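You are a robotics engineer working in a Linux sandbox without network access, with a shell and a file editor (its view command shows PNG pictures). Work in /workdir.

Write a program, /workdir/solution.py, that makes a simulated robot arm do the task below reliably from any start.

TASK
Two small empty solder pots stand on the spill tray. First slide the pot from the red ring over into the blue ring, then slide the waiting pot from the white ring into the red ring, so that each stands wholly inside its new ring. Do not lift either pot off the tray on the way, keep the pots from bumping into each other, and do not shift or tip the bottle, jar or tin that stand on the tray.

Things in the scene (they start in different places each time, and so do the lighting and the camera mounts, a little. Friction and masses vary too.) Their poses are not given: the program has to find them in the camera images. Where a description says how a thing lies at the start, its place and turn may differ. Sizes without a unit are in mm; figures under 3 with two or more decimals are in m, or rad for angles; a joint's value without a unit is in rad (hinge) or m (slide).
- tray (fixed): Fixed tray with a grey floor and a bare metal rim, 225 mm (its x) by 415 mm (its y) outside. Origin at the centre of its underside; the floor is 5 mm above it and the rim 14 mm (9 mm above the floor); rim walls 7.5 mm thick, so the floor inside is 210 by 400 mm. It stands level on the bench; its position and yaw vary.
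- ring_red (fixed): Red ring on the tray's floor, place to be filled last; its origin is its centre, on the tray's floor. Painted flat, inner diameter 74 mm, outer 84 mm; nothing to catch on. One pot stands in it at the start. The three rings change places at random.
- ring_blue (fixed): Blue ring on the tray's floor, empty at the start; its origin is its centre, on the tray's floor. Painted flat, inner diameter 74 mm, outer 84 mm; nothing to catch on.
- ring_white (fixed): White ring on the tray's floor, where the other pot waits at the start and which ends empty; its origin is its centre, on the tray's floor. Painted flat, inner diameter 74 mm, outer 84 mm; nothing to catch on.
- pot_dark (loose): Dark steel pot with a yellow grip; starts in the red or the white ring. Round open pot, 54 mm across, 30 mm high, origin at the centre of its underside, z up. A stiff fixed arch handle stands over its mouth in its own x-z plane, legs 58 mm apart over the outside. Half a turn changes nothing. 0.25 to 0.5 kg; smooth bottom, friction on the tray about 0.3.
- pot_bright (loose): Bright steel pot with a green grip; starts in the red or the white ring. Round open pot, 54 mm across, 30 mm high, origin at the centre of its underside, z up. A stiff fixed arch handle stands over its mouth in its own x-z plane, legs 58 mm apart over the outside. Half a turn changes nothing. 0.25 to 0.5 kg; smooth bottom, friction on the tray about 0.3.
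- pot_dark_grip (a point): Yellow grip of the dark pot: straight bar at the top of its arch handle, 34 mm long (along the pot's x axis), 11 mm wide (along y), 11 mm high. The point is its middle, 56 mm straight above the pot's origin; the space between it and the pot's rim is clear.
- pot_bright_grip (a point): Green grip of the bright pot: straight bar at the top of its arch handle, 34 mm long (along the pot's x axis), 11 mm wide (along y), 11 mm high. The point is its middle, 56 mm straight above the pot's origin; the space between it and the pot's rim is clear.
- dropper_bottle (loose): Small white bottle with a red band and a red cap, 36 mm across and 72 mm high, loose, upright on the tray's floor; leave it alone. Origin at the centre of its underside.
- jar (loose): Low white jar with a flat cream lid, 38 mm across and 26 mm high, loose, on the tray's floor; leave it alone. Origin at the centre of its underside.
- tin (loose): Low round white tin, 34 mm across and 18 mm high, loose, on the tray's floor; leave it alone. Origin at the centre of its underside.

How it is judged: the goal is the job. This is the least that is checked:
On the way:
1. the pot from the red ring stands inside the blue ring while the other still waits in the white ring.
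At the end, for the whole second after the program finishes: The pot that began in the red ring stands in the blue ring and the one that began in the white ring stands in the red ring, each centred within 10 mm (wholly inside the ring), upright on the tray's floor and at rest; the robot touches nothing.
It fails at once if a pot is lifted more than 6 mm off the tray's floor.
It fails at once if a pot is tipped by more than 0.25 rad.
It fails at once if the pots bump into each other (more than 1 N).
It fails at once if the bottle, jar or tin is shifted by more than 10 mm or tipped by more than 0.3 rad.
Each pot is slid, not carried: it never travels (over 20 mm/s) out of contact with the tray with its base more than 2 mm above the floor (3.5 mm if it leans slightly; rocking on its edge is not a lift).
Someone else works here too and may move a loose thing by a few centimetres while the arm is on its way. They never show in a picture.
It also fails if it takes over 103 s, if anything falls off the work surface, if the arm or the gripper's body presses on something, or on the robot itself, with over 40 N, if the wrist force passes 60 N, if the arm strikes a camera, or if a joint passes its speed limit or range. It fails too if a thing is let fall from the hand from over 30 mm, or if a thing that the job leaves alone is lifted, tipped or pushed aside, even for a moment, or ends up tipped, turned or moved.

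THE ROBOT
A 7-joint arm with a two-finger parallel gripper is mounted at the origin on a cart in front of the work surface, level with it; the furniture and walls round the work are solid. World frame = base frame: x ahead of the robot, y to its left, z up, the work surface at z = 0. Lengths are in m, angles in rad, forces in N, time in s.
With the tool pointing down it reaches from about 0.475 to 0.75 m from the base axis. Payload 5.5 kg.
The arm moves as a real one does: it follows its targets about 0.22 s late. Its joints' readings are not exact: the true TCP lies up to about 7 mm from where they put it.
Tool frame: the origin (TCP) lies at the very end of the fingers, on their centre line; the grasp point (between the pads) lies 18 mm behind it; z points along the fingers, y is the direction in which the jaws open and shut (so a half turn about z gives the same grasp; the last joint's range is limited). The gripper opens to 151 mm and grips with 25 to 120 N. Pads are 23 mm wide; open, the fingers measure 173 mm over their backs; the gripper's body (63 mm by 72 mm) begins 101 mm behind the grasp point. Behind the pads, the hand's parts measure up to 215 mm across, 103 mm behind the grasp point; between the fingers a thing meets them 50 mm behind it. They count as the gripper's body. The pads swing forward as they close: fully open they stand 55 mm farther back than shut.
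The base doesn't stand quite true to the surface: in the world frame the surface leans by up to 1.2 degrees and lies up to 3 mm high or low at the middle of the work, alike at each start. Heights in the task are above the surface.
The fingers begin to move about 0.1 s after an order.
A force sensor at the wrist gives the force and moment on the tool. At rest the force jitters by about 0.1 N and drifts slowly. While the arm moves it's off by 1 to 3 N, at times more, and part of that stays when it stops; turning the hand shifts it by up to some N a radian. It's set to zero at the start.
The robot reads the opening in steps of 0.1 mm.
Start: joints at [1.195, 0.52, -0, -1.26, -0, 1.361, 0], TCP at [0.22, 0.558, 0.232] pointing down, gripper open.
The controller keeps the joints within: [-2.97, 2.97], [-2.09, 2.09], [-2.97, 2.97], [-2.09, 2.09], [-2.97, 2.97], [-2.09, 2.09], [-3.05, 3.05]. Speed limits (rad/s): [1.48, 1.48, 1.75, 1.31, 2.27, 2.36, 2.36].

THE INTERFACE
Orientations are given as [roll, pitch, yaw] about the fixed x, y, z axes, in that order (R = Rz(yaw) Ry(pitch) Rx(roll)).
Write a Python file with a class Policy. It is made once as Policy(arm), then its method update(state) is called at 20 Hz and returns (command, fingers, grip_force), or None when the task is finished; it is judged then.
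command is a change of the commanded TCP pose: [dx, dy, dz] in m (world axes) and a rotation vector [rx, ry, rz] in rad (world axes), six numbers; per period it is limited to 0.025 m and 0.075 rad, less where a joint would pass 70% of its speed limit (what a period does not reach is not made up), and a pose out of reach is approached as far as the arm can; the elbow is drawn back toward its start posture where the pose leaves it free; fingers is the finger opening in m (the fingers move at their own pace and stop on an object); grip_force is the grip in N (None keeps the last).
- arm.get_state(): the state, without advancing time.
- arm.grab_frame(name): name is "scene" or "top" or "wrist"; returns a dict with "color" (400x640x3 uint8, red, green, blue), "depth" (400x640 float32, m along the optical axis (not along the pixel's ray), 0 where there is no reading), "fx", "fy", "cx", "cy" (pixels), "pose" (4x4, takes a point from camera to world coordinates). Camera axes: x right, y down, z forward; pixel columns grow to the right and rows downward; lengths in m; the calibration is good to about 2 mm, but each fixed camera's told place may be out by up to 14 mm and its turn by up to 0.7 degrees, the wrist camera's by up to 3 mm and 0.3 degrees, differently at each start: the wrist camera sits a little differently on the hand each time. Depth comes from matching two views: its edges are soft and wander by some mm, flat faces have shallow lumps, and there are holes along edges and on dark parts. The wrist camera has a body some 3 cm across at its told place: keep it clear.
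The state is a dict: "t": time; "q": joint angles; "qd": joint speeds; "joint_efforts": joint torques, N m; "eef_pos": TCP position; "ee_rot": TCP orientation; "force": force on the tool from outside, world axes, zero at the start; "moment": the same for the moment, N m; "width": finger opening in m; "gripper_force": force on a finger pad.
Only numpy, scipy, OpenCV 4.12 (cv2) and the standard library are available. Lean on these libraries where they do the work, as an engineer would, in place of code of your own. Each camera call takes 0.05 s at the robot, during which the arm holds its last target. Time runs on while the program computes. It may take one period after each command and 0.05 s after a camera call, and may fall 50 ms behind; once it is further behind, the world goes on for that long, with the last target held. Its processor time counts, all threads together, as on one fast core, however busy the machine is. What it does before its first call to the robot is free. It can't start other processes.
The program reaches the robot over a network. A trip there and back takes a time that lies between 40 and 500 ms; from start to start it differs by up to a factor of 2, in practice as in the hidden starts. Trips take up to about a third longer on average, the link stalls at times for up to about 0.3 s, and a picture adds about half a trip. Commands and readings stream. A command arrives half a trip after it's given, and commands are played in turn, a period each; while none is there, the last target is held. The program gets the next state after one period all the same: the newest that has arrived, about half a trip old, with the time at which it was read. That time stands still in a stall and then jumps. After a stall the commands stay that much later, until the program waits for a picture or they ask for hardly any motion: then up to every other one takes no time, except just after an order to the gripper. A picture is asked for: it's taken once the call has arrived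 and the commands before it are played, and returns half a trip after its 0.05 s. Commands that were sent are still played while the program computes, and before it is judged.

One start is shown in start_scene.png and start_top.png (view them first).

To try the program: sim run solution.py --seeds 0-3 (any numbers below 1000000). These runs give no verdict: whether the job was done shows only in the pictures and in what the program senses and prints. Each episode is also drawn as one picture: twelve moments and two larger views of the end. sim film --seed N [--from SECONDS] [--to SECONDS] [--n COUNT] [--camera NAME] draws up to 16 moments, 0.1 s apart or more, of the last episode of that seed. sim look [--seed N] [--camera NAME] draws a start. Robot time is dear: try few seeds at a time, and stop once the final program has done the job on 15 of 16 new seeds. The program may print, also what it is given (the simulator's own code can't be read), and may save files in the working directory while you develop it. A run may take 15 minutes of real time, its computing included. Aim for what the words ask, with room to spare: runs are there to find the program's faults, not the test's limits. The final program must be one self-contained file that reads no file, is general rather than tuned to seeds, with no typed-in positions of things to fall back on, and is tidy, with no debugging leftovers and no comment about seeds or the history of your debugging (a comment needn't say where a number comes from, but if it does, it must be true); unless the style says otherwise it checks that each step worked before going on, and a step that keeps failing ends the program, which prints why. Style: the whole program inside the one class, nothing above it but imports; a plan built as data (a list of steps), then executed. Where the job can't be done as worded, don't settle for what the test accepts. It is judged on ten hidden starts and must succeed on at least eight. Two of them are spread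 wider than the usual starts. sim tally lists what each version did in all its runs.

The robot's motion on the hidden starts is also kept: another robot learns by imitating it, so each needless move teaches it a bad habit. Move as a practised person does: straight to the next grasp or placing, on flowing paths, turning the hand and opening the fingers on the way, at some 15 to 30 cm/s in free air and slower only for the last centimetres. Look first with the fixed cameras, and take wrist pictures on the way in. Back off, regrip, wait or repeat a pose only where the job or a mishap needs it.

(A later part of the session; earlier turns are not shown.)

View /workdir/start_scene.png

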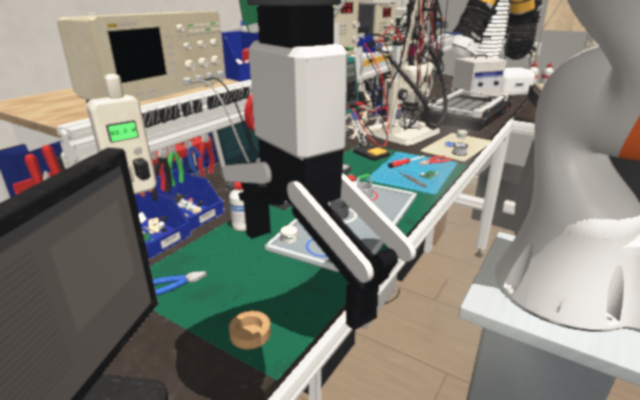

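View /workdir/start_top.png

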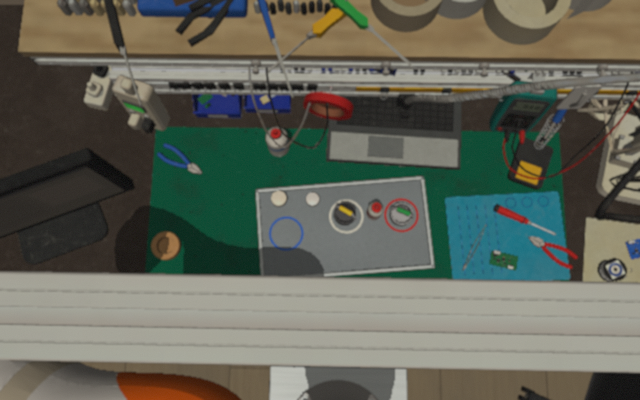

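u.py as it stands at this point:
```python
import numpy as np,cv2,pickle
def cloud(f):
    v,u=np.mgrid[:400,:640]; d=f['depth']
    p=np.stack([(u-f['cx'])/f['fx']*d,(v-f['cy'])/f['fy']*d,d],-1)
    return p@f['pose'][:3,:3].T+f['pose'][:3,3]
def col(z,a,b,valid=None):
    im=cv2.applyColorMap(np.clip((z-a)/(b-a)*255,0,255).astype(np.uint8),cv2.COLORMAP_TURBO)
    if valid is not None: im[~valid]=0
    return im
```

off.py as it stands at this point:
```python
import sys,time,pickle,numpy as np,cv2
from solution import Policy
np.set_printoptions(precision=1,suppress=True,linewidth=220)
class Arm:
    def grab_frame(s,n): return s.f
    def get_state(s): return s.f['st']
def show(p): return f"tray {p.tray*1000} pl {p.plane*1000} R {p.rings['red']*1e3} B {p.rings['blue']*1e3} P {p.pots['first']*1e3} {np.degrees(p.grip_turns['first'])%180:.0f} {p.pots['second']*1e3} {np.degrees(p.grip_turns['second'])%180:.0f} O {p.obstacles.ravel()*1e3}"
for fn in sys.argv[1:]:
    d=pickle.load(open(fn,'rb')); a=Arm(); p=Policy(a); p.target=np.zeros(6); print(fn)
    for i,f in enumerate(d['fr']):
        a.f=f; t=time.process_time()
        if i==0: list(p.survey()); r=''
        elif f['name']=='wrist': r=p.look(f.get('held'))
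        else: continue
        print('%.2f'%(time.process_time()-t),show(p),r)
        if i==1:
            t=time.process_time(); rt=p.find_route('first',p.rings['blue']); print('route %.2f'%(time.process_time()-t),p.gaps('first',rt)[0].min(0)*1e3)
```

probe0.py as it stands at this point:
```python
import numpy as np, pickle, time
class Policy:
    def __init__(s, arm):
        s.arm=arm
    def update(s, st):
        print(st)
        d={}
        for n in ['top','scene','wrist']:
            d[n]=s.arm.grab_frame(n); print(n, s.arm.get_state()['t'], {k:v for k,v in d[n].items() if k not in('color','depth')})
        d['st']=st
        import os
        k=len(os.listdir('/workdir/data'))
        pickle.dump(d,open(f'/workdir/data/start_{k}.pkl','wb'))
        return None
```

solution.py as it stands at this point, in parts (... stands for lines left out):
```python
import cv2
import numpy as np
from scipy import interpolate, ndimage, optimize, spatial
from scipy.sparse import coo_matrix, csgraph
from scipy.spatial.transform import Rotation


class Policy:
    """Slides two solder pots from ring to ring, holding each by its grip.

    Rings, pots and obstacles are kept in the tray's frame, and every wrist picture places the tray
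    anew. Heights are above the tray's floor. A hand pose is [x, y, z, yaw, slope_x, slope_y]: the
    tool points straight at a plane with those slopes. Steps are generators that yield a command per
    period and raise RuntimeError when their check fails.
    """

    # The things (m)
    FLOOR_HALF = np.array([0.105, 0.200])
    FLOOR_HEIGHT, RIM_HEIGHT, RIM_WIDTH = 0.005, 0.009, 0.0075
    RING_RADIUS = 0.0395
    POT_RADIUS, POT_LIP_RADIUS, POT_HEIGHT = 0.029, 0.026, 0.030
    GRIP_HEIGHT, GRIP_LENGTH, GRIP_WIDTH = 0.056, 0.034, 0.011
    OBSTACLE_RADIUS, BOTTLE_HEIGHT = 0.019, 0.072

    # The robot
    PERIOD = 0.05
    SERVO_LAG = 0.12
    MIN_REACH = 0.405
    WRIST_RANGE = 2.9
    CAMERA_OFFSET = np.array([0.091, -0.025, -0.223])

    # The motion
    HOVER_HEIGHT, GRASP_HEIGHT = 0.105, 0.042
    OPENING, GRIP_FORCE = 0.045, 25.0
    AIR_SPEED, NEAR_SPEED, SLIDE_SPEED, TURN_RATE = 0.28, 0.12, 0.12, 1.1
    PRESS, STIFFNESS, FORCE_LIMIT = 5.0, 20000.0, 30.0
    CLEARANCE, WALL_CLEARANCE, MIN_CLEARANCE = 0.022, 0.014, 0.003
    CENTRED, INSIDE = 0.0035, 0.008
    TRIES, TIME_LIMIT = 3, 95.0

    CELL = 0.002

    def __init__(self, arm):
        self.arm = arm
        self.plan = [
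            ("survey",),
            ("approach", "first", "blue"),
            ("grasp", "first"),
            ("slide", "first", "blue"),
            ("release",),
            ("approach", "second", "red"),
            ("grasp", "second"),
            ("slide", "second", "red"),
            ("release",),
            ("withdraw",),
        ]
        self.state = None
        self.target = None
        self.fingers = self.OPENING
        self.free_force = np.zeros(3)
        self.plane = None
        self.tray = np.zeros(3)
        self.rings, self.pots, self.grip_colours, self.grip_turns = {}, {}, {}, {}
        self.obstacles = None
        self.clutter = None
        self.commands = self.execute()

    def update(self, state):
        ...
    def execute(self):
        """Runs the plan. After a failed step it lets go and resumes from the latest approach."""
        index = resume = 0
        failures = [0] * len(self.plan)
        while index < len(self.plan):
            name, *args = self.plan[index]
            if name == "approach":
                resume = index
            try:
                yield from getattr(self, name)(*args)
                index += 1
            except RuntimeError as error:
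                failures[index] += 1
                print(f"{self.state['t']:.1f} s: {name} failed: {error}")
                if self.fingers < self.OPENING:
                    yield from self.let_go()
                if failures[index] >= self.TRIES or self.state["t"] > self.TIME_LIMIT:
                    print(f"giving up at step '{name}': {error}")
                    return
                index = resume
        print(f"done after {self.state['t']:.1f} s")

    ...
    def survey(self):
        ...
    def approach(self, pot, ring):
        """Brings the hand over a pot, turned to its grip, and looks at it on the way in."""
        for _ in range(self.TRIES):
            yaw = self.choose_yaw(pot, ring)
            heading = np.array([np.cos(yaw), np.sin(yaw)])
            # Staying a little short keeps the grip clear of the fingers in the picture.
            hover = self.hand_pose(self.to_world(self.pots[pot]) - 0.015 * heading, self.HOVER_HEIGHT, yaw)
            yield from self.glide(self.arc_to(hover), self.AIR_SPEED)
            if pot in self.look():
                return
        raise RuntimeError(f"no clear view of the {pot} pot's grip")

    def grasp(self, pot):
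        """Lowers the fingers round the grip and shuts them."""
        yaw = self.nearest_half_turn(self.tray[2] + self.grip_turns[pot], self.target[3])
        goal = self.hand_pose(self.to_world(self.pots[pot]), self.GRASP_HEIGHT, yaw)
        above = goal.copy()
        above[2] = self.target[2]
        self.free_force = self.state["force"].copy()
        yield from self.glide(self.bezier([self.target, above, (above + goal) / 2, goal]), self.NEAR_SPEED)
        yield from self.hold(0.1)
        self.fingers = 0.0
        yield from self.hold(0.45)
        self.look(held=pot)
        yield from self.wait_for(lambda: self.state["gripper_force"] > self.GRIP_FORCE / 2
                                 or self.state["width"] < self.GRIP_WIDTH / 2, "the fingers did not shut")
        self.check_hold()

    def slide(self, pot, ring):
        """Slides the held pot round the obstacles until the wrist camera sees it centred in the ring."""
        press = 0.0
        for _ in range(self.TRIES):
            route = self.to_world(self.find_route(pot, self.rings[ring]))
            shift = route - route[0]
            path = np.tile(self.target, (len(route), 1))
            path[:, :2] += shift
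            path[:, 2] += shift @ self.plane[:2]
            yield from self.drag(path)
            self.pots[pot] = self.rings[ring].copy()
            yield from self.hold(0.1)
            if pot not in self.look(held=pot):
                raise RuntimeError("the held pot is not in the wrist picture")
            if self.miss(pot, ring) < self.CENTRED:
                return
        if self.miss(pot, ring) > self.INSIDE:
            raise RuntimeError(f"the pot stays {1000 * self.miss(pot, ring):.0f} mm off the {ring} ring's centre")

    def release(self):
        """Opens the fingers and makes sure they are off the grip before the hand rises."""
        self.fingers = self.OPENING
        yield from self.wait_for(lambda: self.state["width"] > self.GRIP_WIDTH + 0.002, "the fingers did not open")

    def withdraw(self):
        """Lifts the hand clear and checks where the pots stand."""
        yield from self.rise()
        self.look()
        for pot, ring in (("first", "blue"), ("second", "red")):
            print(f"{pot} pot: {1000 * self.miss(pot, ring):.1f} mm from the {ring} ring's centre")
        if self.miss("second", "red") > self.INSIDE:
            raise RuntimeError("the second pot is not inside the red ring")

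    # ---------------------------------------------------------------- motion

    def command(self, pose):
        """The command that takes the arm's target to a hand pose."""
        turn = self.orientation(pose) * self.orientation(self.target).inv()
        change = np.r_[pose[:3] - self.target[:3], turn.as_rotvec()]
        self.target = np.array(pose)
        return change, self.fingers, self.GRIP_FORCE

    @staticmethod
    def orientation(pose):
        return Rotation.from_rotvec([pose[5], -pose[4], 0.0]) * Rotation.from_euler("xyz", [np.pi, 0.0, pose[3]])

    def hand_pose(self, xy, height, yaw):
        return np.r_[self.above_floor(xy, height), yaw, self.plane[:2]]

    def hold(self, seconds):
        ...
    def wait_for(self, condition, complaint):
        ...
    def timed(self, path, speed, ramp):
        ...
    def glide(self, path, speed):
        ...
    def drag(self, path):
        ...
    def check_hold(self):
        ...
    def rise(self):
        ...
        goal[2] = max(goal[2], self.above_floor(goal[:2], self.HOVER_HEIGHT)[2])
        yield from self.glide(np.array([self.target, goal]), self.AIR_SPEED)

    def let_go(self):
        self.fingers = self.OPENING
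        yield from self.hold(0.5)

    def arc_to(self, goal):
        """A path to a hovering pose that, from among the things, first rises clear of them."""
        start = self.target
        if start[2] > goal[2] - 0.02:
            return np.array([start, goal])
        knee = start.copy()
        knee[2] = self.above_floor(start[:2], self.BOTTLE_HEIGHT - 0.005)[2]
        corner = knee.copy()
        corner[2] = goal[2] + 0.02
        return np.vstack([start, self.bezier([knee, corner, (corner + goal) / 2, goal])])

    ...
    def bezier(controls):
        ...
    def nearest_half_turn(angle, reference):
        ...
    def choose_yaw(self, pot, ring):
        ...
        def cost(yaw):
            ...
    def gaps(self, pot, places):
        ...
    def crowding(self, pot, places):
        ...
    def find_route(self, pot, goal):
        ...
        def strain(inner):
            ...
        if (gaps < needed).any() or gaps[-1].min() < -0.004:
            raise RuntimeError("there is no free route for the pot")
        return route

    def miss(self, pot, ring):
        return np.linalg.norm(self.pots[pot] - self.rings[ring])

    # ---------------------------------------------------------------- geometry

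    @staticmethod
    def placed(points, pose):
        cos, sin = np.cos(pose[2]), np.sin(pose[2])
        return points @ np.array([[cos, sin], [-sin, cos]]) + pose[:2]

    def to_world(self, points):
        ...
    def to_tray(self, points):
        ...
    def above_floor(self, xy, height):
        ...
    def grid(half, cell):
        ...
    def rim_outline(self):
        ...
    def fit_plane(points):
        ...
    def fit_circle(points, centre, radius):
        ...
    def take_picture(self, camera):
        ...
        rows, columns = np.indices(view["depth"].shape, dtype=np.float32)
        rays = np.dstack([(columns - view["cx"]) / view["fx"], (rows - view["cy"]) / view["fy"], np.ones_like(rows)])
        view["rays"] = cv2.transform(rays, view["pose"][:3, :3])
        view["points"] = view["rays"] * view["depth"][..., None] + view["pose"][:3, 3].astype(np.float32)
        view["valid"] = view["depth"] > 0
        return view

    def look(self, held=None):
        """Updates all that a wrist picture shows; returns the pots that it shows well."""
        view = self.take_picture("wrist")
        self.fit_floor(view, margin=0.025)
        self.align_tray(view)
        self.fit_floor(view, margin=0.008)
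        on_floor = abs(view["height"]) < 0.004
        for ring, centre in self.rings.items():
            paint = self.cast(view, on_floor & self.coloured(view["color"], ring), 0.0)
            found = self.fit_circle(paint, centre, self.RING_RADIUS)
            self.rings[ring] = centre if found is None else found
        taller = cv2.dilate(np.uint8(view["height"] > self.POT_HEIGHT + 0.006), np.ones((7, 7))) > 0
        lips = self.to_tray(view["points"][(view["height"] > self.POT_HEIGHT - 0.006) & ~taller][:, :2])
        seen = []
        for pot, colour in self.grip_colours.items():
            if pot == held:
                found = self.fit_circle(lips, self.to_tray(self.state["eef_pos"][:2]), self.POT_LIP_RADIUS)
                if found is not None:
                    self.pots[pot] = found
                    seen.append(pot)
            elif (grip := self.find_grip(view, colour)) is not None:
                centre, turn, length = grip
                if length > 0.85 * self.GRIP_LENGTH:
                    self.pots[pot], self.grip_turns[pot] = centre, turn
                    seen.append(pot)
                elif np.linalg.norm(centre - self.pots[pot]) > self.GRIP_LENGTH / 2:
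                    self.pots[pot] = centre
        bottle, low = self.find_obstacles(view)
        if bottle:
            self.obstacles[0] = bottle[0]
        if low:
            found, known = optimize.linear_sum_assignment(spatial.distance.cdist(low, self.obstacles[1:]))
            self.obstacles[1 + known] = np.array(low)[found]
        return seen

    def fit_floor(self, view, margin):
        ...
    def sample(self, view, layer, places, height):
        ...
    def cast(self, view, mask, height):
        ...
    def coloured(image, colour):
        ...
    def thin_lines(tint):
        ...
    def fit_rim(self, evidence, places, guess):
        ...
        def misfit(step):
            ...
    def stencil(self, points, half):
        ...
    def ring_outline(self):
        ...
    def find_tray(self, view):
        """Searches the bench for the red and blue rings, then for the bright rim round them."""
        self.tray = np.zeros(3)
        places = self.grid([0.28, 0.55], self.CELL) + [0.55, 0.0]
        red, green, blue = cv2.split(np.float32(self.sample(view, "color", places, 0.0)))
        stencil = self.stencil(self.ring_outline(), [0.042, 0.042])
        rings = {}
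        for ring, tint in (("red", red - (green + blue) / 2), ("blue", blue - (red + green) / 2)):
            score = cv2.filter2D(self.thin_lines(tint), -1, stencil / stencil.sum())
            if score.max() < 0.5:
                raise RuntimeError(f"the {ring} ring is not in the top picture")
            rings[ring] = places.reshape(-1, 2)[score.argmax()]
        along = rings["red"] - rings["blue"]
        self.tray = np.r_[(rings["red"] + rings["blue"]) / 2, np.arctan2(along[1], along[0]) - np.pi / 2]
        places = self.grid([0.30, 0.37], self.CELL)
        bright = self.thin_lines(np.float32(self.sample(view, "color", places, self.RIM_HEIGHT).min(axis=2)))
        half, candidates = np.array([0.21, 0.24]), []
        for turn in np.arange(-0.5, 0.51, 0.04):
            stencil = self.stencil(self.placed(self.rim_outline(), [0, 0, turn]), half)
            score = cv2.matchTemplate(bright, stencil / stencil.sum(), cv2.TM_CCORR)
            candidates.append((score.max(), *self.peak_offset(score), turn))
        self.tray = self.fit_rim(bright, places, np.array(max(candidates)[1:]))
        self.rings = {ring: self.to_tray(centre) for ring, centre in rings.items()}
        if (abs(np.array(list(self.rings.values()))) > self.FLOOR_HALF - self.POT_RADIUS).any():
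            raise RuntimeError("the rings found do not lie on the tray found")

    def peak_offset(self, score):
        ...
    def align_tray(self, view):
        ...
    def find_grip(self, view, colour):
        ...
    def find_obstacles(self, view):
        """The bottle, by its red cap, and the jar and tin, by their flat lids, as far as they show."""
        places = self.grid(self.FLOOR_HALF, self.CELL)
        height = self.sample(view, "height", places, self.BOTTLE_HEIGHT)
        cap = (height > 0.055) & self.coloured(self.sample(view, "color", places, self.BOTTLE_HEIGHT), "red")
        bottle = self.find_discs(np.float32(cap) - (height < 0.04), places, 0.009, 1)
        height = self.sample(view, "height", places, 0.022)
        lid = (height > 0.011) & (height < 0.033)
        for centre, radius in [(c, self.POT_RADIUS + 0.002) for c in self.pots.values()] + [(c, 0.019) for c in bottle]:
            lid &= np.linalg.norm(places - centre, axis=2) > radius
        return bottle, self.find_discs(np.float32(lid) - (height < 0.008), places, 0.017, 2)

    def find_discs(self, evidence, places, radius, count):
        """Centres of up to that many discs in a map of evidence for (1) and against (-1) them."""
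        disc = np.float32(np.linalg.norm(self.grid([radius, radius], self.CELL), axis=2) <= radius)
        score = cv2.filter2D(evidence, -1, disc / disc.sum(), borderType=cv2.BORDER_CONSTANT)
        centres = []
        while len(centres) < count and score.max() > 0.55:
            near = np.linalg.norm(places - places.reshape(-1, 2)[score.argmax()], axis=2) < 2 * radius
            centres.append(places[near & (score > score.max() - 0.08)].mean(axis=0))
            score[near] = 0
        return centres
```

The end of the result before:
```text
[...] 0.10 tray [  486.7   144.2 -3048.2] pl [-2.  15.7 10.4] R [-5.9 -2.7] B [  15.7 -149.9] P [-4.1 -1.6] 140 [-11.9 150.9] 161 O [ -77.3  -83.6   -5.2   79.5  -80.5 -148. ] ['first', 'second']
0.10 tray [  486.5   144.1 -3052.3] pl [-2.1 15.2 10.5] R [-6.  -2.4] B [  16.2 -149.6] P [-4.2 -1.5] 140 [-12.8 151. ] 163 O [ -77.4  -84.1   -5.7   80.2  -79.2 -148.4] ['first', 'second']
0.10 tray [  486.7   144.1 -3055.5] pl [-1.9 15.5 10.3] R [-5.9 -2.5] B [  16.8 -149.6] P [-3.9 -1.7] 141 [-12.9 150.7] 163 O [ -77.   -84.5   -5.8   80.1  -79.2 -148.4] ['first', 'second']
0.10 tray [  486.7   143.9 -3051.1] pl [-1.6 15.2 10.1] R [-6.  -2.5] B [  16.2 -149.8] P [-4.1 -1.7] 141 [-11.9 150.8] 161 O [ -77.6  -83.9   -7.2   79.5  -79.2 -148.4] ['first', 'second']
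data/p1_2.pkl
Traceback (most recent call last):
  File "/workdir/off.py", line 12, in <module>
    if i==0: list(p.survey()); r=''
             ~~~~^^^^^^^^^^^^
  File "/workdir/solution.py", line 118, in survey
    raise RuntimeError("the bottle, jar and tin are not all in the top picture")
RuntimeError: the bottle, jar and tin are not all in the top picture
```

```bash
cd /workdir; cat > v3.py <<'E'
from u import *
from solution import Policy
class Arm:
    def grab_frame(s,n): return s.f
    def get_state(s): return s.f['st']
rows=[]
for k in range(3):
    d=pickle.load(open(f'data/p1_{k}.pkl','rb')); a=Arm(); p=Policy(a); p.target=np.zeros(6); a.f=d['fr'][0]
    try: list(p.survey())
    except RuntimeError as e: print(e)
    v=p.take_picture('top'); p.fit_floor(v,.01); pl=p.grid(p.FLOOR_HALF+.02,.002)
    h=p.sample(v,'height',pl,.022); c=p.sample(v,'color',pl,.022)[...,::-1]
    print(p.tray,p.find_obstacles(v))
    rows.append(cv2.resize(np.hstack([c,col(np.nan_to_num(h),-.01,.04,~np.isnan(h))]),None,fx=3.5,fy=3.5,interpolation=0))
cv2.imwrite('pics/m.png',np.vstack(rows))
E
python v3.py
```

View /workdir/pics/m.png

```text
[ 0.49765714 -0.00320289 -0.10722889] ([array([ 0.04885714, -0.07342857])], [array([0.03930435, 0.07495652]), array([0.0788, 0.1584])])
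[ 0.47365414  0.16084678 -3.05278859] ([array([-0.07894118, -0.08129412])], [array([-0.00818182,  0.07872727]), array([-0.07766667, -0.15233333])])
the bottle, jar and tin are not all in the top picture
[ 0.48116806  0.07281432 -0.08423664] ([array([ 0.049, -0.084])], [array([0.08 , 0.153])])
```

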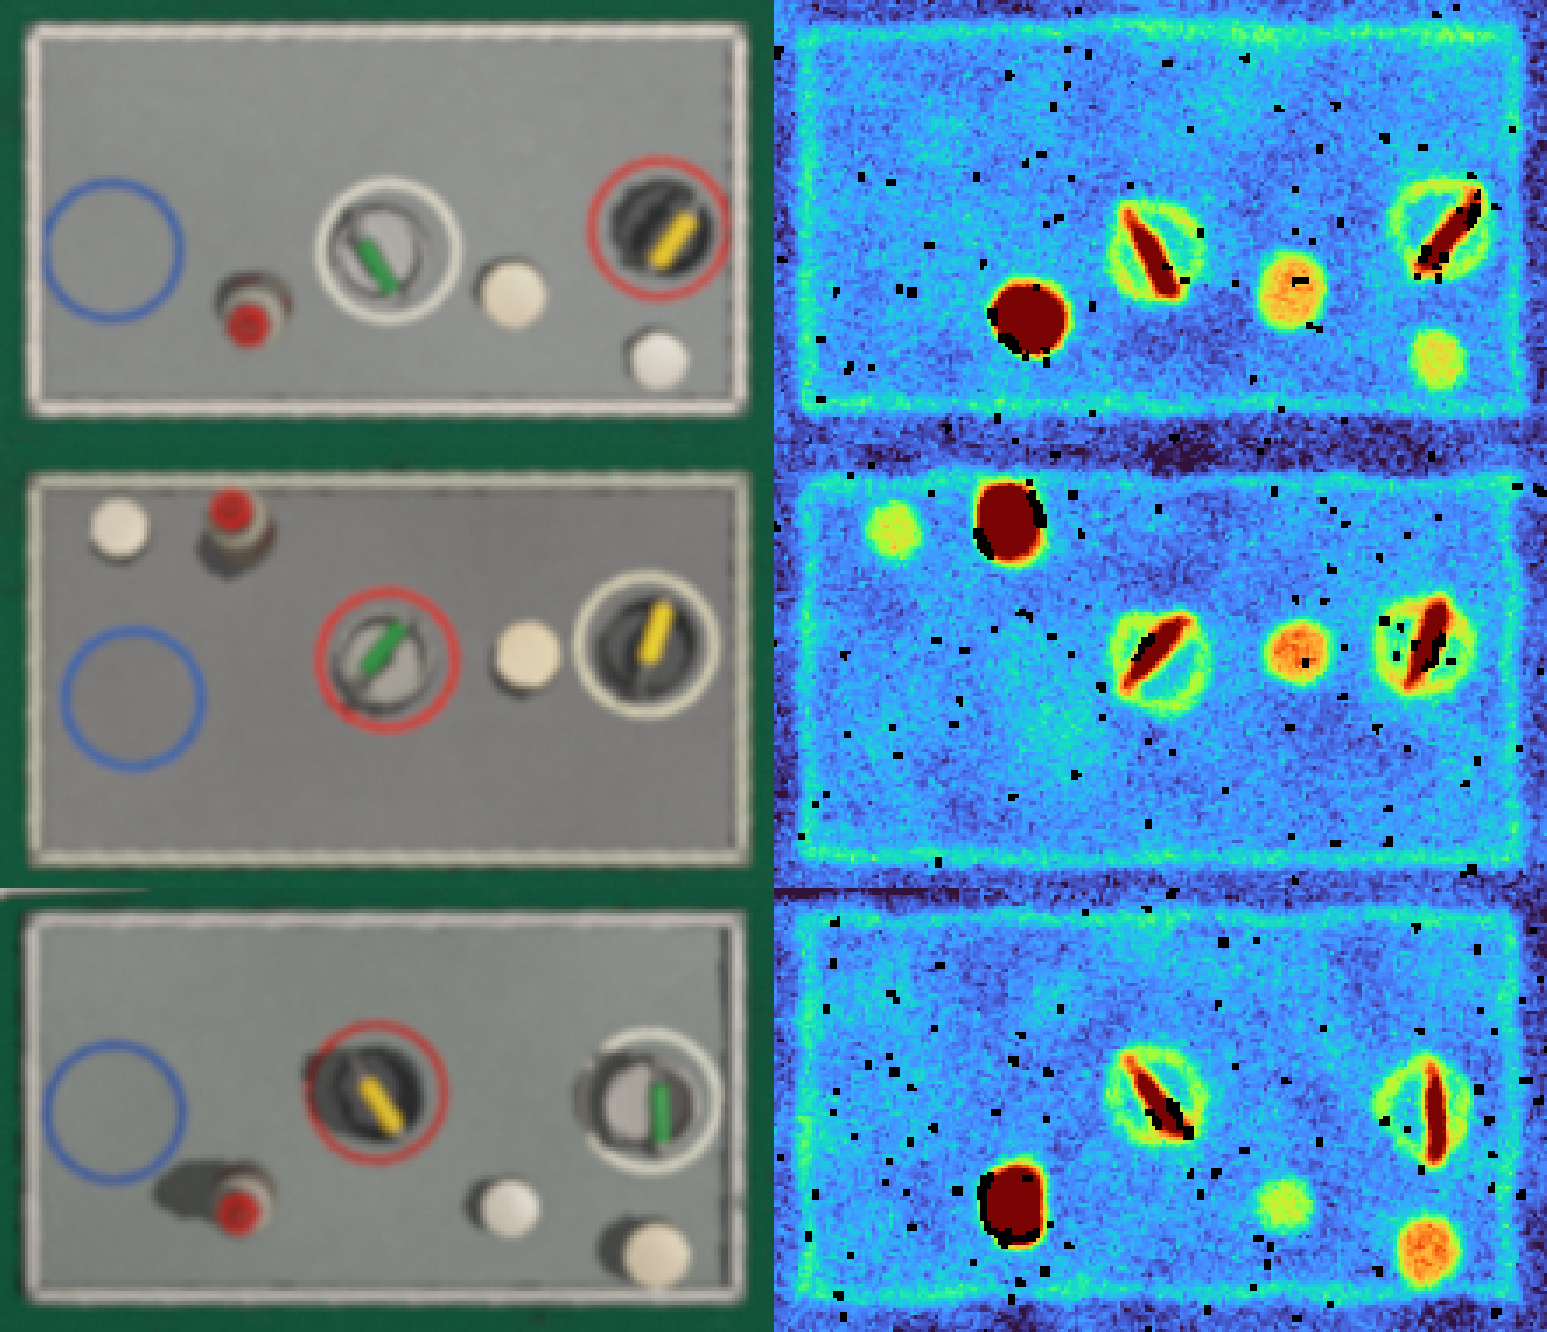

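```bash
cd /workdir; python - <<'E'
s=open('solution.py').read()
s=s.replace("lid = (height > 0.011) &","lid = (height > 0.009) &").replace("(height < 0.008), places, 0.017, 2)","(height < 0.005), places, 0.016, 2)").replace("score.max() > 0.55","score.max() > 0.5")
s=s.replace("[0.30, 0.37]","[0.32, 0.37]").replace("np.array([0.21, 0.24]), []","np.array([0.24, 0.24]), []").replace("np.arange(-0.5, 0.51, 0.04)","np.arange(-0.7, 0.71, 0.05)")
open('solution.py','w').write(s)
E
OMP_NUM_THREADS=1 python off.py data/p1_*.pkl | cut -c1-220 | tail -22
cat > dev_tail.py <<'E'

import pickle, os
Base = Policy
class Policy(Base):
    def __init__(s, arm):
        super().__init__(arm); s.fr=[]; s.log=[]; s.routes=[]; s.held=None; s.step=''
    def take_picture(s, cam):
        v=super().take_picture(cam)
        f={k:v[k] for k in ('color','depth','fx','fy','cx','cy','pose')}; f.update(name=cam,st=s.state,held=s.held); s.fr.append(f); return v
    def show(p):
        np.set_printoptions(precision=1,suppress=True,linewidth=220)
        return f"{p.state['t']:.1f} tray {p.tray*1000} pl {p.plane*1000} R {p.rings['red']*1e3} B {p.rings['blue']*1e3} P {p.pots['first']*1e3} {p.pots['second']*1e3} O {np.round(p.obstacles.ravel()*1e3).astype(int)}"
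    def survey(s):
        yield from super().survey(); print(s.show())
    def look(s, held=None):
        s.held=held; r=super().look(held); print(s.show(), held, r, 'tcp', s.to_tray(s.state['eef_pos'][:2])*1e3, 'yaw %.2f'%s.target[3]); return r
    def find_route(s, pot, goal):
        r=super().find_route(pot, goal); print('  route gaps', s.gaps(pot,r)[0].min(0)*1e3); s.routes.append(s.to_world(r)); return r
    def drag(s, *a):
        i=len(s.log); s.step='drag'; yield from super().drag(*a); s.step=''
        F=np.array([l[0]['force']-s.free_force for l in s.log[i:]]); print('  Fz', F[::4,2], 'Fxy max %.1f'%np.hypot(F[:,0],F[:,1]).max())
    def update(s, st):
        r=super().update(st); s.log.append((st,s.target.copy(),s.fingers,s.step,s.free_force.copy()))
        if r is None:
            k=len([x for x in os.listdir('/workdir/data') if x.startswith('r_')]); print('saved',k)
            pickle.dump(dict(fr=s.fr,log=s.log,routes=s.routes),open(f'/workdir/data/r_{k}.pkl','wb'))
        return r
E
cat solution.py dev_tail.py > stiff.py; cat >> stiff.py <<'E'
    def slide(s,pot,ring):
        z0=s.target[2]
        for dz in (0,.25,.5,.75,1,1.25,1.5,1.5,1.5,1,.5,0,-.5,-1,-1.5,0):
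            p=s.target.copy(); p[2]=z0-dz/1e3
            yield s.command(p); yield from s.hold(1.0)
            F=s.state['force']-s.free_force
            print(dz,'z %.3f'%((z0-s.state['eef_pos'][2])*1e3),F,s.state['width'],s.state['gripper_force'])
            if F[2]>30: break
        s.plan[4:]=[('release',),('rise',)]
E
sim run stiff.py --seeds 2
```

```text
data/p1_1.pkl
0.32 tray [  473.7   160.9 -3053.3] pl [-8.8 24.4  0.8] R [-6.4 -0.6] B [  16.6 -149.2] P [-5.4  0.7] 144 [-13.7 152.2] 161 O [ -78.9  -81.3   -8.2   79.   -77.4 -152. ] 
0.12 tray [  487.6   146.1 -3049.2] pl [-2.7 18.5 10.1] R [-6.3 -1.9] B [  15.8 -149.3] P [-4.6 -0.8] 140 [-12.8 151.8] 163 O [ -78.6  -81.7   -6.    79.   -79.7 -150.3] ['first', 'second']
route 0.03 [ 36.3  31.8  46.7  94.8  60.2  21.7 111.7]
0.13 tray [  487.8   146.1 -3046. ] pl [-2.3 18.3 10. ] R [-6.2 -1.8] B [  15.4 -149.2] P [-4.7 -0.7] 141 [-12.2 152.1] 162 O [ -78.5  -81.2   -5.5   80.1  -80.  -150. ] ['first', 'second']
0.14 tray [  487.1   146.3 -3045.7] pl [-2.2 18.3  9.7] R [-6.7 -1.4] B [  14.7 -148.9] P [-5.2 -0.2] 140 [-12.8 152.2] 162 O [ -78.9  -81.5   -6.3   79.9  -81.  -148. ] ['first', 'second']
0.14 tray [  488.1   146.  -3047.4] pl [-2.2 18.1  9.8] R [-5.7 -1.7] B [  15.8 -149.1] P [-4.  -0.7] 141 [-12.1 151.6] 162 O [ -78.   -82.7   -5.5   80.1  -80.6 -148. ] ['first', 'second']
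0.14 tray [  486.5   144.1 -3052.6] pl [-1.9 15.8 10.3] R [-6.2 -2.8] B [  16.1 -149.9] P [-4.4 -1.6] 140 [-12.8 150.8] 161 O [ -77.3  -84.    -6.4   79.8  -79.8 -149.3] ['first', 'second']
0.13 tray [  485.8   144.1 -3052.6] pl [-2.  15.2 10.5] R [-6.8 -2.3] B [  15.5 -149.5] P [-4.9 -1.4] 140 [-13.6 151.1] 163 O [ -78.8  -83.5   -6.7   80.7  -80.  -149.4] ['first', 'second']
0.13 tray [  486.9   144.  -3051.5] pl [-2.  15.5 10.3] R [-5.8 -2.6] B [  16.4 -149.8] P [-3.8 -1.7] 141 [-12.1 150.6] 162 O [ -77.1  -84.8   -6.1   80.1  -80.3 -150.3] ['first', 'second']
0.13 tray [  486.8   144.  -3054.9] pl [-1.6 15.2 10.1] R [-5.9 -2.5] B [  16.8 -149.7] P [-4.1 -1.7] 141 [-12.4 150.8] 161 O [ -77.2  -84.5   -8.    79.8  -80.  -150. ] ['first', 'second']
data/p1_2.pkl
0.32 tray [481.2  72.8 -84.1] pl [-2.7 17.  18.8] R [-6.7 -5.4] B [   4.1 -157. ] P [-7.  -3.4] 31 [ -1.2 150.9] 180 O [ 49.  -84.   79.8 152.9  54.   71. ] 
0.13 tray [473.8  65.7 -84. ] pl [ 0.1 12.9  9.7] R [-8.2 -3.4] B [   3.5 -155.5] P [-8.7 -3.4] 34 [ -4.2 152.8] 2 O [ 48.6 -81.8  79.  153.   56.   73. ] ['first', 'second']
route 0.03 [ 18.  131.3  52.1  98.2  58.2  15.5  47.5]
0.09 tray [473.8  66.  -88. ] pl [-0.  12.5  9.8] R [-8.3 -3.7] B [   3.8 -155.9] P [-8.9 -3.6] 35 [ -5.2 152.6] 3 O [ 49.  -82.4  79.2 152.2  56.7  72.7] ['first', 'second']
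0.09 tray [473.1  66.3 -87.2] pl [ 0.6 13.1  9.2] R [-7.5 -3.8] B [   4.3 -155.7] P [-7.9 -3.4] 33 [ -4.  152.2] 3 O [ 49.2 -82.2  80.  153.   57.   73. ] ['first', 'second']
0.09 tray [473.3  66.3 -89.7] pl [ 0.4 12.7  9.2] R [-8.2 -3.9] B [   4.4 -155.7] P [-8.3 -3.6] 33 [ -4.9 152.2] 4 O [ 49.1 -82.8  79.7 153.2  57.   73. ] ['first', 'second']
0.09 tray [472.9  69.7 -81.8] pl [-1.7 14.1 10.5] R [-8.3 -5.1] B [   2.7 -157.1] P [-8.6 -5. ] 31 [ -4.2 150.9] 2 O [ 48.2 -84.6  82.2 153.1  57.   73. ] ['first', 'second']
0.12 tray [472.2  69.9 -82. ] pl [-2.2 14.6 10.8] R [-7.4 -5.3] B [   4.  -157.4] P [-7.6 -5.2] 32 [ -3.4 150.3] 3 O [ 49.  -84.5  83.  153.6  59.   73. ] ['first', 'second']
0.11 tray [473.1  68.3 -83.5] pl [-2.  14.7 10.4] R [-8.  -3.3] B [   3.7 -155.1] P [-8.3 -2.9] 32 [ -4.  152.4] 2 O [ 47.8 -81.9  82.  156.   57.   76. ] ['first', 'second']
0.09 tray [473.2  68.3 -79. ] pl [-2.  14.8 10.3] R [-8.4 -3.5] B [   2.6 -155.7] P [-8.7 -2.9] 33 [ -3.9 152. ] 1 O [ 47.8 -81.9  82.5 155.5  57.2  75.6] ['first', 'second']
seed 2: ran (10.63 s, 0.15 s of it while the program computed)
  peaks (forces smoothed over 0.04 s; joint_speed as a share of its limit): {'wrist_N': 31.24, 'joint_speed': 0.44}
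  printed:
    0.4 tray [481.2  72.8 -84. ] pl [-7.3 18.3 21. ] R [-6.8 -5.4] B [   4.  -157.1] P [-7.  -4.1] [ -1.2 150.8] O [ 51 -82  80 153  55  72]
    3.5 tray [473.6  67.2 -85.5] pl [ 0.  13.1  9.5] R [-8.1 -5.1] B [   3.2 -157.1] P [-9.2 -4.8] [ -4.3 151.3] O [ 49 -84  79 151  57  71] None ['first', 'second'] tcp [-14.6  -2.1] yaw 0.48
    5.8 tray [473.5  67.1 -90.4] pl [ 0.1 12.5  9.1] R [-8.2 -4.6] B [   4.3 -156.5] P [-8.7 -4.1] [ -4.8 151.5] O [ 49 -83  79 151  56  71] first ['first', 'second'] tcp [-9.  -4.7] yaw 0.50
    0 z -0.382 [-4.5 -0.7 20.3] 0.00952 25.305694341659546
    0.25 z -0.333 [-6.5 -1.6 30.6] 0.00952 26.722014248371124
    done after 9.0 s
    saved 0
seed 2 drawn, picture: /workdir/pics/film_6_2.png
1 run
```

```bash
cd /workdir; cat solution.py dev_tail.py | sed 's/self.fingers = 0.0/self.fingers = 0.012/; s/lambda: self.state\["gripper_force"\] > self.GRIP_FORCE \/ 2/lambda: True/' > stiff.py; cat >> stiff.py <<'E'
    def rep(s,tag,z0):
        F=s.state['force']-s.free_force
        print(tag,'z %.3f'%((z0-s.state['eef_pos'][2])*1e3),F,s.state['width'],'%.2f'%s.state['gripper_force'])
        return F
    def slide(s,pot,ring):
        z0=s.target[2]
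        for w in np.arange(11.6,8,-.2):
            s.fingers=w/1e3; yield from s.hold(.8); s.rep('w %.1f'%w,z0)
            if s.state['gripper_force']>5.5: break
        for i in range(60):
            p=s.target.copy(); p[2]-=.00005; yield s.command(p)
            if i%4==0 and s.rep('down %d'%i,z0)[2]>25: break
        for i in range(6): yield from s.hold(.3); s.rep('hold',z0)
        for i in range(20):
            p=s.target.copy(); p[2]+=.00005; yield s.command(p)
            if i%4==0: s.rep('up %d'%i,z0)
        for i in range(4): yield from s.hold(.3); s.rep('hold',z0)
        s.plan[4:]=[('let_go',),('rise',)]
E
sim run stiff.py --seeds 3
```

```text
seed 3: ran (22.35 s, 0.1 s of it while the program computed)
  peaks (forces smoothed over 0.04 s; joint_speed as a share of its limit): {'wrist_N': 23.05, 'joint_speed': 0.51}
  printed:
    0.5 tray [  463.7    15.4 -3123.4] pl [-15.1   2.   21.3] R [  6.4 149.3] B [  25.  -149.1] P [  1.2 151.4] [ 3.9 -0.8] O [ -11  -80  -79 -154  -57   81]
    4.5 tray [  466.7    25.2 -3123.5] pl [-1.6 10.  10.6] R [  6.6 151.4] B [  25.  -149.1] P [  2.6 154. ] [4.3 1.3] O [ -11  -81  -79 -154  -53   85] None ['first', 'second'] tcp [ -6.7 167.7] yaw 2.51
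    6.8 tray [  465.9    25.3 -3115.5] pl [-0.9  9.4 10.1] R [  6.8 151.5] B [  25.  -149.1] P [  3.5 153.9] [3.5 1.3] O [-11 -81  -6 -67 -53  86] first ['first', 'second'] tcp [  2.9 154. ] yaw 2.53
    w 11.6 z -0.035 [0.9 1.6 0.9] 0.011648 0.87
    w 11.4 z -0.046 [0.9 1.4 1.3] 0.011424 0.83
    w 11.2 z -0.060 [0.9 1.4 1.4] 0.0112 0.88
    w 11.0 z -0.069 [0.9 1.5 1.8] 0.010976 0.93
    w 10.8 z -0.082 [0.9 1.5 2.3] 0.010864 2.35
    w 10.6 z -0.102 [0.7 1.5 3.4] 0.010752 4.56
    w 10.4 z -0.121 [0.4 1.4 4.4] 0.01064 6.76
    down 0 z -0.125 [0.4 1.4 4.5] 0.01064 6.76
    down 4 z -0.125 [0.4 1.4 4.4] 0.01064 6.76
    down 8 z -0.123 [0.4 1.4 4.4] 0.01064 6.77
    down 12 z -0.109 [-0.1  1.4  6.8] 0.01064 7.08
    down 16 z -0.069 [-1.1  1.9 12.6] 0.01064 7.86
    down 20 z -0.012 [-2.5  1.8 18.2] 0.01064 8.63
    down 24 z 0.192 [-1.9  1.8 17.6] 0.01064 8.64
    down 28 z 0.396 [-1.8  1.7 17.9] 0.01064 8.71
    down 32 z 0.572 [-1.7  1.6 18. ] 0.01064 8.76
    down 36 z 0.780 [-1.6  1.4 18.2] 0.01064 8.84
    down 40 z 0.960 [-1.3  1.4 18.1] 0.01064 8.90
    down 44 z 1.107 [-1.7  1.2 18.5] 0.01064 8.95
    down 48 z 1.358 [-1.5  0.9 18.7] 0.01064 9.06
    down 52 z 1.542 [-1.3  0.8 18.7] 0.01064 9.09
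    down 56 z 1.677 [-1.4  0.8 18.8] 0.01064 9.13
    hold z 2.148 [-1.5  0.7 22. ] 0.01064 9.68
    hold z 2.385 [-1.5  0.7 22.2] 0.01064 9.76
    hold z 2.431 [-1.6  0.6 22.7] 0.01064 9.82
    hold z 2.429 [-1.6  0.6 23. ] 0.01064 9.86
    hold z 2.452 [-1.6  0.6 22. ] 0.01064 9.75
    hold z 2.455 [-1.6  0.5 22. ] 0.01064 9.75
    up 0 z 2.453 [-1.5  0.6 22. ] 0.01064 9.75
    up 4 z 2.453 [-1.8  0.4 22.2] 0.01064 9.76
    up 8 z 2.455 [-1.7  0.5 22.2] 0.01064 9.77
    up 12 z 2.434 [-1.1  0.5 19.2] 0.01064 9.36
    up 16 z 2.398 [-0.2  0.2 13.9] 0.01064 8.61
    hold z 2.286 [ 1.1 -0.2 -1. ] 0.01064 6.62
    hold z 2.202 [ 0.2  0.  -4.3] 0.01064 6.36
    hold z 2.123 [ 0.1  0.1 -4.2] 0.01064 6.36
    hold z 2.116 [ 0.1 -0.  -4.3] 0.01064 6.36
    done after 20.6 s
    saved 1
seed 3 drawn, picture: /workdir/pics/film_7_3.png
1 run
```

```bash
cd /workdir; python - <<'E'
import re
s=open('solution.py').read()
def rep(a,b):
    global s
    assert s.count(a)==1,(a,s.count(a)); s=s.replace(a,b)
def between(a,b,new):
    global s
    i=s.index(a); j=s.index(b,i); s=s[:i]+new+s[j:]
between('    """Slides two','    # The things','''    """Slides two solder pots from ring to ring, holding each by its grip.

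    The arm is too stiff to follow the floor with a firm grasp, so the grip is only pinched and the
    hand sinks a little as it travels: the pads slip down the grip under a few newtons, which keeps
    the pot on the floor without ever pressing it hard.

    Rings, pots and obstacles are kept in the tray's frame, and every wrist picture places the tray
    anew. Heights are above the tray's floor. A hand pose is [x, y, z, yaw, slope_x, slope_y]: the
    tool points straight at a plane with those slopes. Steps are generators that yield one command
    per period and raise RuntimeError when their check fails.
    """

''')
between('    # The motion','        self.state = None','''    # The motion
    HOVER_HEIGHT, GRASP_HEIGHT = 0.105, 0.044
    AIR_SPEED, NEAR_SPEED, SLIDE_SPEED, TURN_RATE = 0.28, 0.12, 0.12, 1.1
    CLEARANCE, WALL_CLEARANCE, MIN_CLEARANCE = 0.022, 0.014, 0.003

    # The hold: forces in N, stiffness in N per m of closing, sink in m per m travelled
    OPENING, GRIP_FORCE = 0.045, 25.0
    PINCH, PAD_STIFFNESS = 3.5, 11000.0
    SINK, MIN_PRESS, FORCE_LIMIT = 0.008, 2.5, 25.0

    CENTRED = 0.005
    TRIES, TIME_LIMIT = 3, 90.0
    CELL = 0.002

    def __init__(self, arm):
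        self.arm = arm
        # Each step: its name, its arguments, and how many steps to go back if it fails.
        self.plan = [("survey", (), 0)]
        for pot, ring in (("first", "blue"), ("second", "red")):
            self.plan += [("approach", (pot, ring), 0),
                          ("grasp", (pot,), 1),
                          ("slide", (pot, ring), 2),
                          ("release", (pot, ring), 2)]
        self.plan += [("withdraw", (), 0)]
''')
between('        """Runs the plan.','                index += 1','''        """Runs the plan; a step that keeps failing ends it."""
        index, failures = 0, [0] * len(self.plan)
        while index < len(self.plan):
            name, arguments, back = self.plan[index]
            try:
                yield from getattr(self, name)(*arguments)
''')
rep("index = resume\n","index -= back\n")
rep("                    yield from self.let_go()\n","                    self.fingers = self.OPENING\n                    yield from self.hold(0.4)\n")
between('        for _ in range(self.TRIES):\n            yaw','    # ---------------------------------------------------------------- motion','''        yaw = self.choose_yaw(pot, ring)
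        # Staying a little short keeps the grip clear of the fingers in the picture.
        place = self.to_world(self.pots[pot]) - 0.015 * np.array([np.cos(yaw), np.sin(yaw)])
        yield from self.glide(self.arc_to(self.hand_pose(place, self.HOVER_HEIGHT, yaw)), self.AIR_SPEED)
        if pot not in self.look():
            raise RuntimeError(f"no clear view of the {pot} pot's grip")

    def grasp(self, pot):
        """Lowers the fingers round the grip and pinches it."""
        yaw = self.nearest_half_turn(self.tray[2] + self.grip_turns[pot], self.target[3])
        goal = self.hand_pose(self.to_world(self.pots[pot]), self.GRASP_HEIGHT, yaw)
        above = goal.copy()
        above[2] = self.target[2]
        self.free_force = self.state["force"].copy()
        yield from self.glide(self.bezier([self.target, above, (above + goal) / 2, goal]), self.NEAR_SPEED)
        pinched = self.GRIP_WIDTH - self.PINCH / self.PAD_STIFFNESS
        for remaining in np.linspace(1, 0, 8)[1:]:
            self.fingers = pinched + (self.OPENING - pinched) * remaining ** 2
            yield self.command(self.target)
        yield from self.hold(0.15)
        if pot not in self.look(in_hand=pot):
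            raise RuntimeError("the pot is not under the hand")
        for _ in range(self.TRIES):
            lack = self.PINCH - self.state["gripper_force"]
            if abs(lack) < 0.4 * self.PINCH:
                return
            self.fingers -= np.clip(lack, -self.PINCH, self.PINCH) / self.PAD_STIFFNESS
            yield from self.hold(0.8)
        raise RuntimeError(f"the pads do not hold the grip ({self.state['gripper_force']:.1f} N)")

    def slide(self, pot, ring):
        """Slides the pinched pot round the obstacles into a ring, lightly pressed on the floor."""
        route = self.to_world(self.find_route(pot, self.rings[ring]))
        shift = route - route[0]
        travelled = np.r_[0.0, np.cumsum(np.linalg.norm(np.diff(route, axis=0), axis=1))]
        path = np.tile(self.target, (len(route), 1))
        path[:, :2] += shift
        path[:, 2] += shift @ self.plane[:2] - self.SINK * travelled
        poses = self.timed(path, self.SLIDE_SPEED, ramp=0.5)
        # Leading by the servo's lag keeps the arm from cutting corners.
        poses[1:-1] += self.SERVO_LAG * (poses[2:] - poses[:-2]) / (2 * self.PERIOD)
        extra_sink = 0.0
        for pose in poses[1:]:
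            self.pots[pot] = self.to_tray(self.target[:2] - path[0, :2] + route[0])
            force = self.state["force"] - self.free_force
            if self.state["gripper_force"] < 0.2 * self.PINCH:
                raise RuntimeError("the grip has slipped out of the fingers")
            if np.linalg.norm(force) > self.FORCE_LIMIT:
                raise RuntimeError("the pot is caught on something")
            if force[2] < self.MIN_PRESS:
                extra_sink += 0.001 * self.PERIOD
            pose[2] -= extra_sink
            yield self.command(pose)

    def release(self, pot, ring):
        """Opens the fingers and checks that the pot stands in the middle of the ring."""
        yield from self.hold(0.1)
        self.fingers = self.OPENING
        yield from self.hold(0.15)
        seen = self.look(in_hand=pot)
        yield from self.wait_for(lambda: self.state["width"] > self.GRIP_WIDTH + 0.002, "the fingers did not open")
        if pot not in seen:
            raise RuntimeError("the pot is not under the hand")
        miss = np.linalg.norm(self.pots[pot] - self.rings[ring])
        print(f"the {pot} pot stands {1000 * miss:.1f} mm from the {ring} ring's centre")
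        if miss > self.CENTRED:
            raise RuntimeError("the pot is off centre")

    def withdraw(self):
        """Lifts the hand clear of the things."""
        goal = self.hand_pose(self.target[:2], self.HOVER_HEIGHT, self.target[3])
        yield from self.glide(np.array([self.target, goal]), self.AIR_SPEED)
        yield from self.wait_for(lambda: self.state["eef_pos"][2] > goal[2] - 0.025, "the hand did not rise")

''')
between('    def drag(','    def arc_to','')
between('    def miss(','    # ---------------------------------------------------------------- geometry','')
rep("def look(self, held=None)","def look(self, in_hand=None)")
rep("pot == held","pot == in_hand")
rep('''        for centre, radius in [(c, self.POT_RADIUS + 0.002) for c in self.pots.values()] + [(c, 0.019) for c in bottle]:
            lid &= np.linalg.norm(places - centre, axis=2) > radius
''','''        for centre in self.pots.values():
            lid &= np.linalg.norm(places - centre, axis=2) > self.POT_RADIUS + 0.002
        for centre in bottle or self.obstacles[:1]:
            lid &= np.linalg.norm(places - centre, axis=2) > self.OBSTACLE_RADIUS + 0.003
''')
rep("self.obstacles = None","self.obstacles = np.empty((0, 2))")
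open('solution.py','w').write(s)
s=open('dev_tail.py').read()
between('    def drag','    def update','''    def slide(s, *a):
        i=len(s.log); s.step='drag'; yield from super().slide(*a); s.step=''
        F=np.array([l[0]['force']-s.free_force for l in s.log[i:]]); G=np.array([l[0]['gripper_force'] for l in s.log[i:]]); print('  Fz', F[::4,2], 'Fxy max %.1f'%np.hypot(F[:,0],F[:,1]).max(),'pad',G[0].round(1),G.min().round(1),G.max().round(1))
''')
s=s.replace("look(s, held=None)","look(s, in_hand=None)").replace("s.held=held; r=super().look(held)","held=s.held=in_hand; r=super().look(held)")
open('dev_tail.py','w').write(s)
E
OMP_NUM_THREADS=1 python off.py data/r_1.pkl; cat solution.py dev_tail.py > dev.py; sim run dev.py --seeds 0-2
```

```text
data/r_1.pkl
0.36 tray [  463.7    15.4 -3123.4] pl [-15.1   2.   21.3] R [  6.4 149.3] B [  25.  -149.1] P [  1.2 151.4] 143 [ 3.9 -0.8] 31 O [ -11.3  -80.2  -79.5 -154.1  -56.6   81.1] 
0.13 tray [  466.7    25.2 -3123.5] pl [-1.6 10.  10.6] R [  6.6 151.4] B [  25.  -149.1] P [  2.6 154. ] 144 [4.3 1.3] 36 O [ -11.2  -80.6  -79.5 -154.1  -53.4   85.1] ['first', 'second']
seed 0: ran (20.53 s, 0.28 s of it while the program computed)
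  peaks (forces smoothed over 0.04 s; joint_speed as a share of its limit): {'wrist_N': 9.49, 'joint_speed': 0.51}
  printed:
    0.5 tray [ 497.6   -3.2 -107.1] pl [-15.3  16.8  18.1] R [  5.6 156.7] B [  19.5 -159.6] P [  5.8 160.6] [19.8 -4.4] O [ 49 -73  40  74  78 160]
    3.5 tray [497.5  -4.2 -98.5] pl [-0.6 12.3 10.8] R [  6.  156.4] B [  18.9 -161.2] P [  4.4 158.6] [18.  -4.6] O [ 49 -77  40  74  76 156] None ['first', 'second'] tcp [ 17.1 155.1] yaw 2.40
    5.6 tray [498.2  -4.  -98.6] pl [-0.8 12.4 10.7] R [  5.5 156.6] B [  18.4 -161.1] P [  3.1 159.2] [17.4 -4.6] O [ 49 -77  36  69  76 156] first ['first', 'second'] tcp [  3.8 158.4] yaw 2.42
      route gaps [22.7 20.1 24.8 18.2 17.2  9.9 37. ]
      Fz [-0.3  8.9  8.8  6.2  6.8  9.7  9.3  8.8  7.8  8.2  7.9  8.5  8.2  7.4  8.2  6.9  6.7  8.5] Fxy max 4.7 pad 0.0 0.0 4.2
    9.9 tray [495.3  -5.9 -89.9] pl [-2.6  7.7 10.4] R [  5.5 156.6] B [  19.  -161.8] P [  18.9 -158.5] [20.3 -4.9] O [ 50 -75  36  60  76 156] first ['first', 'second'] tcp [  20.3 -160. ] yaw 2.42
    the first pot stands 3.3 mm from the blue ring's centre
    13.0 tray [494.1  -7.  -99.5] pl [-3.  17.4 11.6] R [  5.9 159.7] B [  19.1 -158.2] P [  18.9 -158.5] [18.9 -2.4] O [ 48 -72  40  74  79 154] None ['second'] tcp [  8.6 -12. ] yaw 0.43
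    15.1 tray [494.8  -6.8 -99.8] pl [-3.1 17.6 11.4] R [  5.3 159.5] B [  19.1 -158.2] P [  19.  -155.2] [17.8 -2.6] O [ 47 -74  40  74  79 154] second ['first', 'second'] tcp [18.2 -2.6] yaw 0.42
      route gaps [28.9 18.1 26.1 94.6 49.8 11.5 77.4]
      Fz [-0.3  8.3  7.7  4.9  4.7  8.3  7.7  7.8  7.4  7.9  8. ] Fxy max 4.6 pad 0.0 0.0 4.4
    18.0 tray [494.3  -4.5 -99.9] pl [-4.6 19.8 11.6] R [  6.2 158.2] B [  19.7 -159.4] P [  19.  -155.2] [  6.  156.5] O [ 46 -68  42  76  79 159] second ['second'] tcp [  6.4 157.2] yaw 0.42
    the second pot stands 1.7 mm from the red ring's centre
    done after 18.9 s
    saved 4
seed 1: ran (19.57 s, 0.28 s of it while the program computed)
  peaks (forces smoothed over 0.04 s; joint_speed as a share of its limit): {'wrist_N': 9.37, 'joint_speed': 0.55}
  printed:
    0.5 tray [  473.6   160.9 -3053.2] pl [-6.6 23.8 -0.1] R [-6.5 -0.6] B [  16.5 -149.2] P [-5.5  0.7] [-13.8 152. ] O [ -79  -82   -8   79  -79 -153]
    3.6 tray [  487.3   140.  -3048.8] pl [ 1. 15.  9.] R [-6.2 -0.6] B [  15.9 -148.1] P [-5.   0.9] [-12.1 151.9] O [ -79  -82   -8   79  -76 -150] None ['first', 'second'] tcp [ -4.8 -14.6] yaw 2.60
    5.8 tray [  486.4   139.8 -3049.6] pl [ 0.  14.8  9.3] R [-6.7 -0.8] B [  15.4 -148.3] P [-3.7  2. ] [-12.9 151.8] O [ -80  -82   -4   82  -75 -149] first ['first', 'second'] tcp [-6.   0.7] yaw 2.53
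      route gaps [ 38.6  32.4  42.1  92.1  60.6  22.7 107.3]
      Fz [0.2 8.7 8.8 7.9 7.3 7.3 7.1 7.1 8. ] Fxy max 4.7 pad 0.0 0.0 4.1
    8.6 tray [  487.    141.6 -3049.5] pl [-0.4 17.3  9.2] R [-5.9 -0. ] B [  15.9 -147.6] P [  15.5 -146.1] [-12.9 151.8] O [ -80  -82   -5   78  -75 -149] first ['first'] tcp [  13.9 -147.8] yaw 2.53
    the first pot stands 1.6 mm from the blue ring's centre
    11.1 tray [  486.5   139.3 -3049. ] pl [ 0.6 12.8  9.1] R [-7.3  0.1] B [  14.6 -147.5] P [  15.5 -146.1] [-13.5 152.7] O [ -81  -82   -7   82  -76 -140] None ['second'] tcp [-27.4 152.5] yaw 2.87
    13.3 tray [  486.2   139.3 -3042.7] pl [ 1.4 12.1  8.6] R [-7.7  0.2] B [  14.6 -147.5] P [-84.5 173.3] [-11.9 155.1] O [ -81  -82   -6   83  -76 -140] second ['second'] tcp [-12.9 152.8] yaw 2.91
      route gaps [ 61.7  17.8 107.9  16.9  15.4  15.9  35. ]
      Fz [-0.6  6.6  6.7  3.5  4.6  6.9  6.6  7.2  6.7  7.7  6.7  8.5] Fxy max 4.2 pad 0.0 0.0 4.5
    16.7 tray [  487.7   139.9 -3051.9] pl [ 1.  14.8  8.8] R [-6.6 -0.7] B [  15.8 -148.3] P [  16.1 -146.5] [-6.4  0.8] O [ -80  -82   -6   80  -75 -148] second ['first', 'second'] tcp [-7.  -1.7] yaw 2.91
    the second pot stands 1.5 mm from the red ring's centre
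    done after 17.8 s
    saved 3
seed 2: ran (14.1 s, 0.2 s of it while the program computed)
  peaks (forces smoothed over 0.04 s; joint_speed as a share of its limit): {'wrist_N': 11.29, 'joint_speed': 0.44}
  printed:
    0.4 tray [481.2  72.8 -84. ] pl [-7.3 18.3 21. ] R [-6.8 -5.4] B [   4.  -157.1] P [-7.  -4.1] [ -1.2 150.8] O [ 51 -82  80 153  55  72]
    3.5 tray [473.6  67.2 -85.5] pl [ 0.  13.1  9.5] R [-8.1 -5.1] B [   3.2 -157.1] P [-9.2 -4.8] [ -4.3 151.3] O [ 49 -84  79 151  57  71] None ['first', 'second'] tcp [-14.6  -2.1] yaw 0.48
    5.7 tray [473.5  67.1 -90.3] pl [ 0.2 12.6  9.1] R [-8.2 -4.6] B [   4.3 -156.6] P [-8.9 -4.2] [ -4.8 151.5] O [ 49 -83  79 151  56  71] first ['first', 'second'] tcp [-9.  -4.7] yaw 0.50
      route gaps [ 18.  129.8  51.3  97.8  58.4  14.4  46.8]
      Fz [-0.7  9.4  9.7  6.7  8.1  7.3  9.1  8.8  9.1  9.3] Fxy max 5.8 pad 0.0 0.0 4.6
    8.3 tray [474.4  66.8 -89.2] pl [ 0.8 10.3  8.5] R [-8.9 -5.8] B [   3.3 -158.1] P [   3.7 -155.7] [ -86.9 -114.4] O [ 47 -83  79 151  56  71] first ['first', 'second'] tcp [   3.1 -156.9] yaw 0.50
    the first pot stands 2.4 mm from the blue ring's centre
    10.4 tray [475.1  66.5 -89. ] pl [ 1.9 12.2  8.9] R [-8.  -6.7] B [   4.6 -159. ] P [   6.8 -154.9] [ -86.9 -114.4] O [ 50 -85  79 151  56  71] None ['first'] tcp [ -84.7 -129.5] yaw 1.57
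    10.4 s: approach failed: no clear view of the second pot's grip
    11.3 tray [474.3  66.3 -88.5] pl [ 1.8 12.4  8.9] R [-6.8 -6.6] B [   5.4 -158.9] P [   5.9 -153.2] [ -29.5 -189.4] O [ 51 -85  79 151  56  71] None ['first'] tcp [ -85. -129.] yaw 1.57
    11.3 s: approach failed: no clear view of the second pot's grip
    12.6 tray [475.   64.1 -86.4] pl [ 1.9 11.5  8.5] R [-7.6 -5.2] B [   4.6 -157.5] P [   5. -155.] [ -29.5 -189.4] O [ 50 -83  79 151  56  71] None ['first'] tcp [ -32.1 -198.1] yaw 1.57
    12.6 s: approach failed: no clear view of the second pot's grip
    giving up at step 'approach': no clear view of the second pot's grip
    saved 2
seed 0 drawn, picture: /workdir/pics/film_10_0.png
seed 1 drawn, picture: /workdir/pics/film_10_1.png
seed 2 drawn, picture: /workdir/pics/film_10_2.png
3 run
Traceback (most recent call last):
  File "/workdir/off.py", line 17, in <module>
    t=time.process_time(); rt=p.find_route('first',p.rings['blue']); print('route %.2f'%(time.process_time()-t),p.gaps('first',rt)[0].min(0)*1e3)
                              ~~~~~~~~~~~~^^^^^^^^^^^^^^^^^^^^^^^^^
  File "/workdir/solution.py", line 333, in find_route
    raise RuntimeError("there is no free route for the pot")
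RuntimeError: there is no free route for the pot
```

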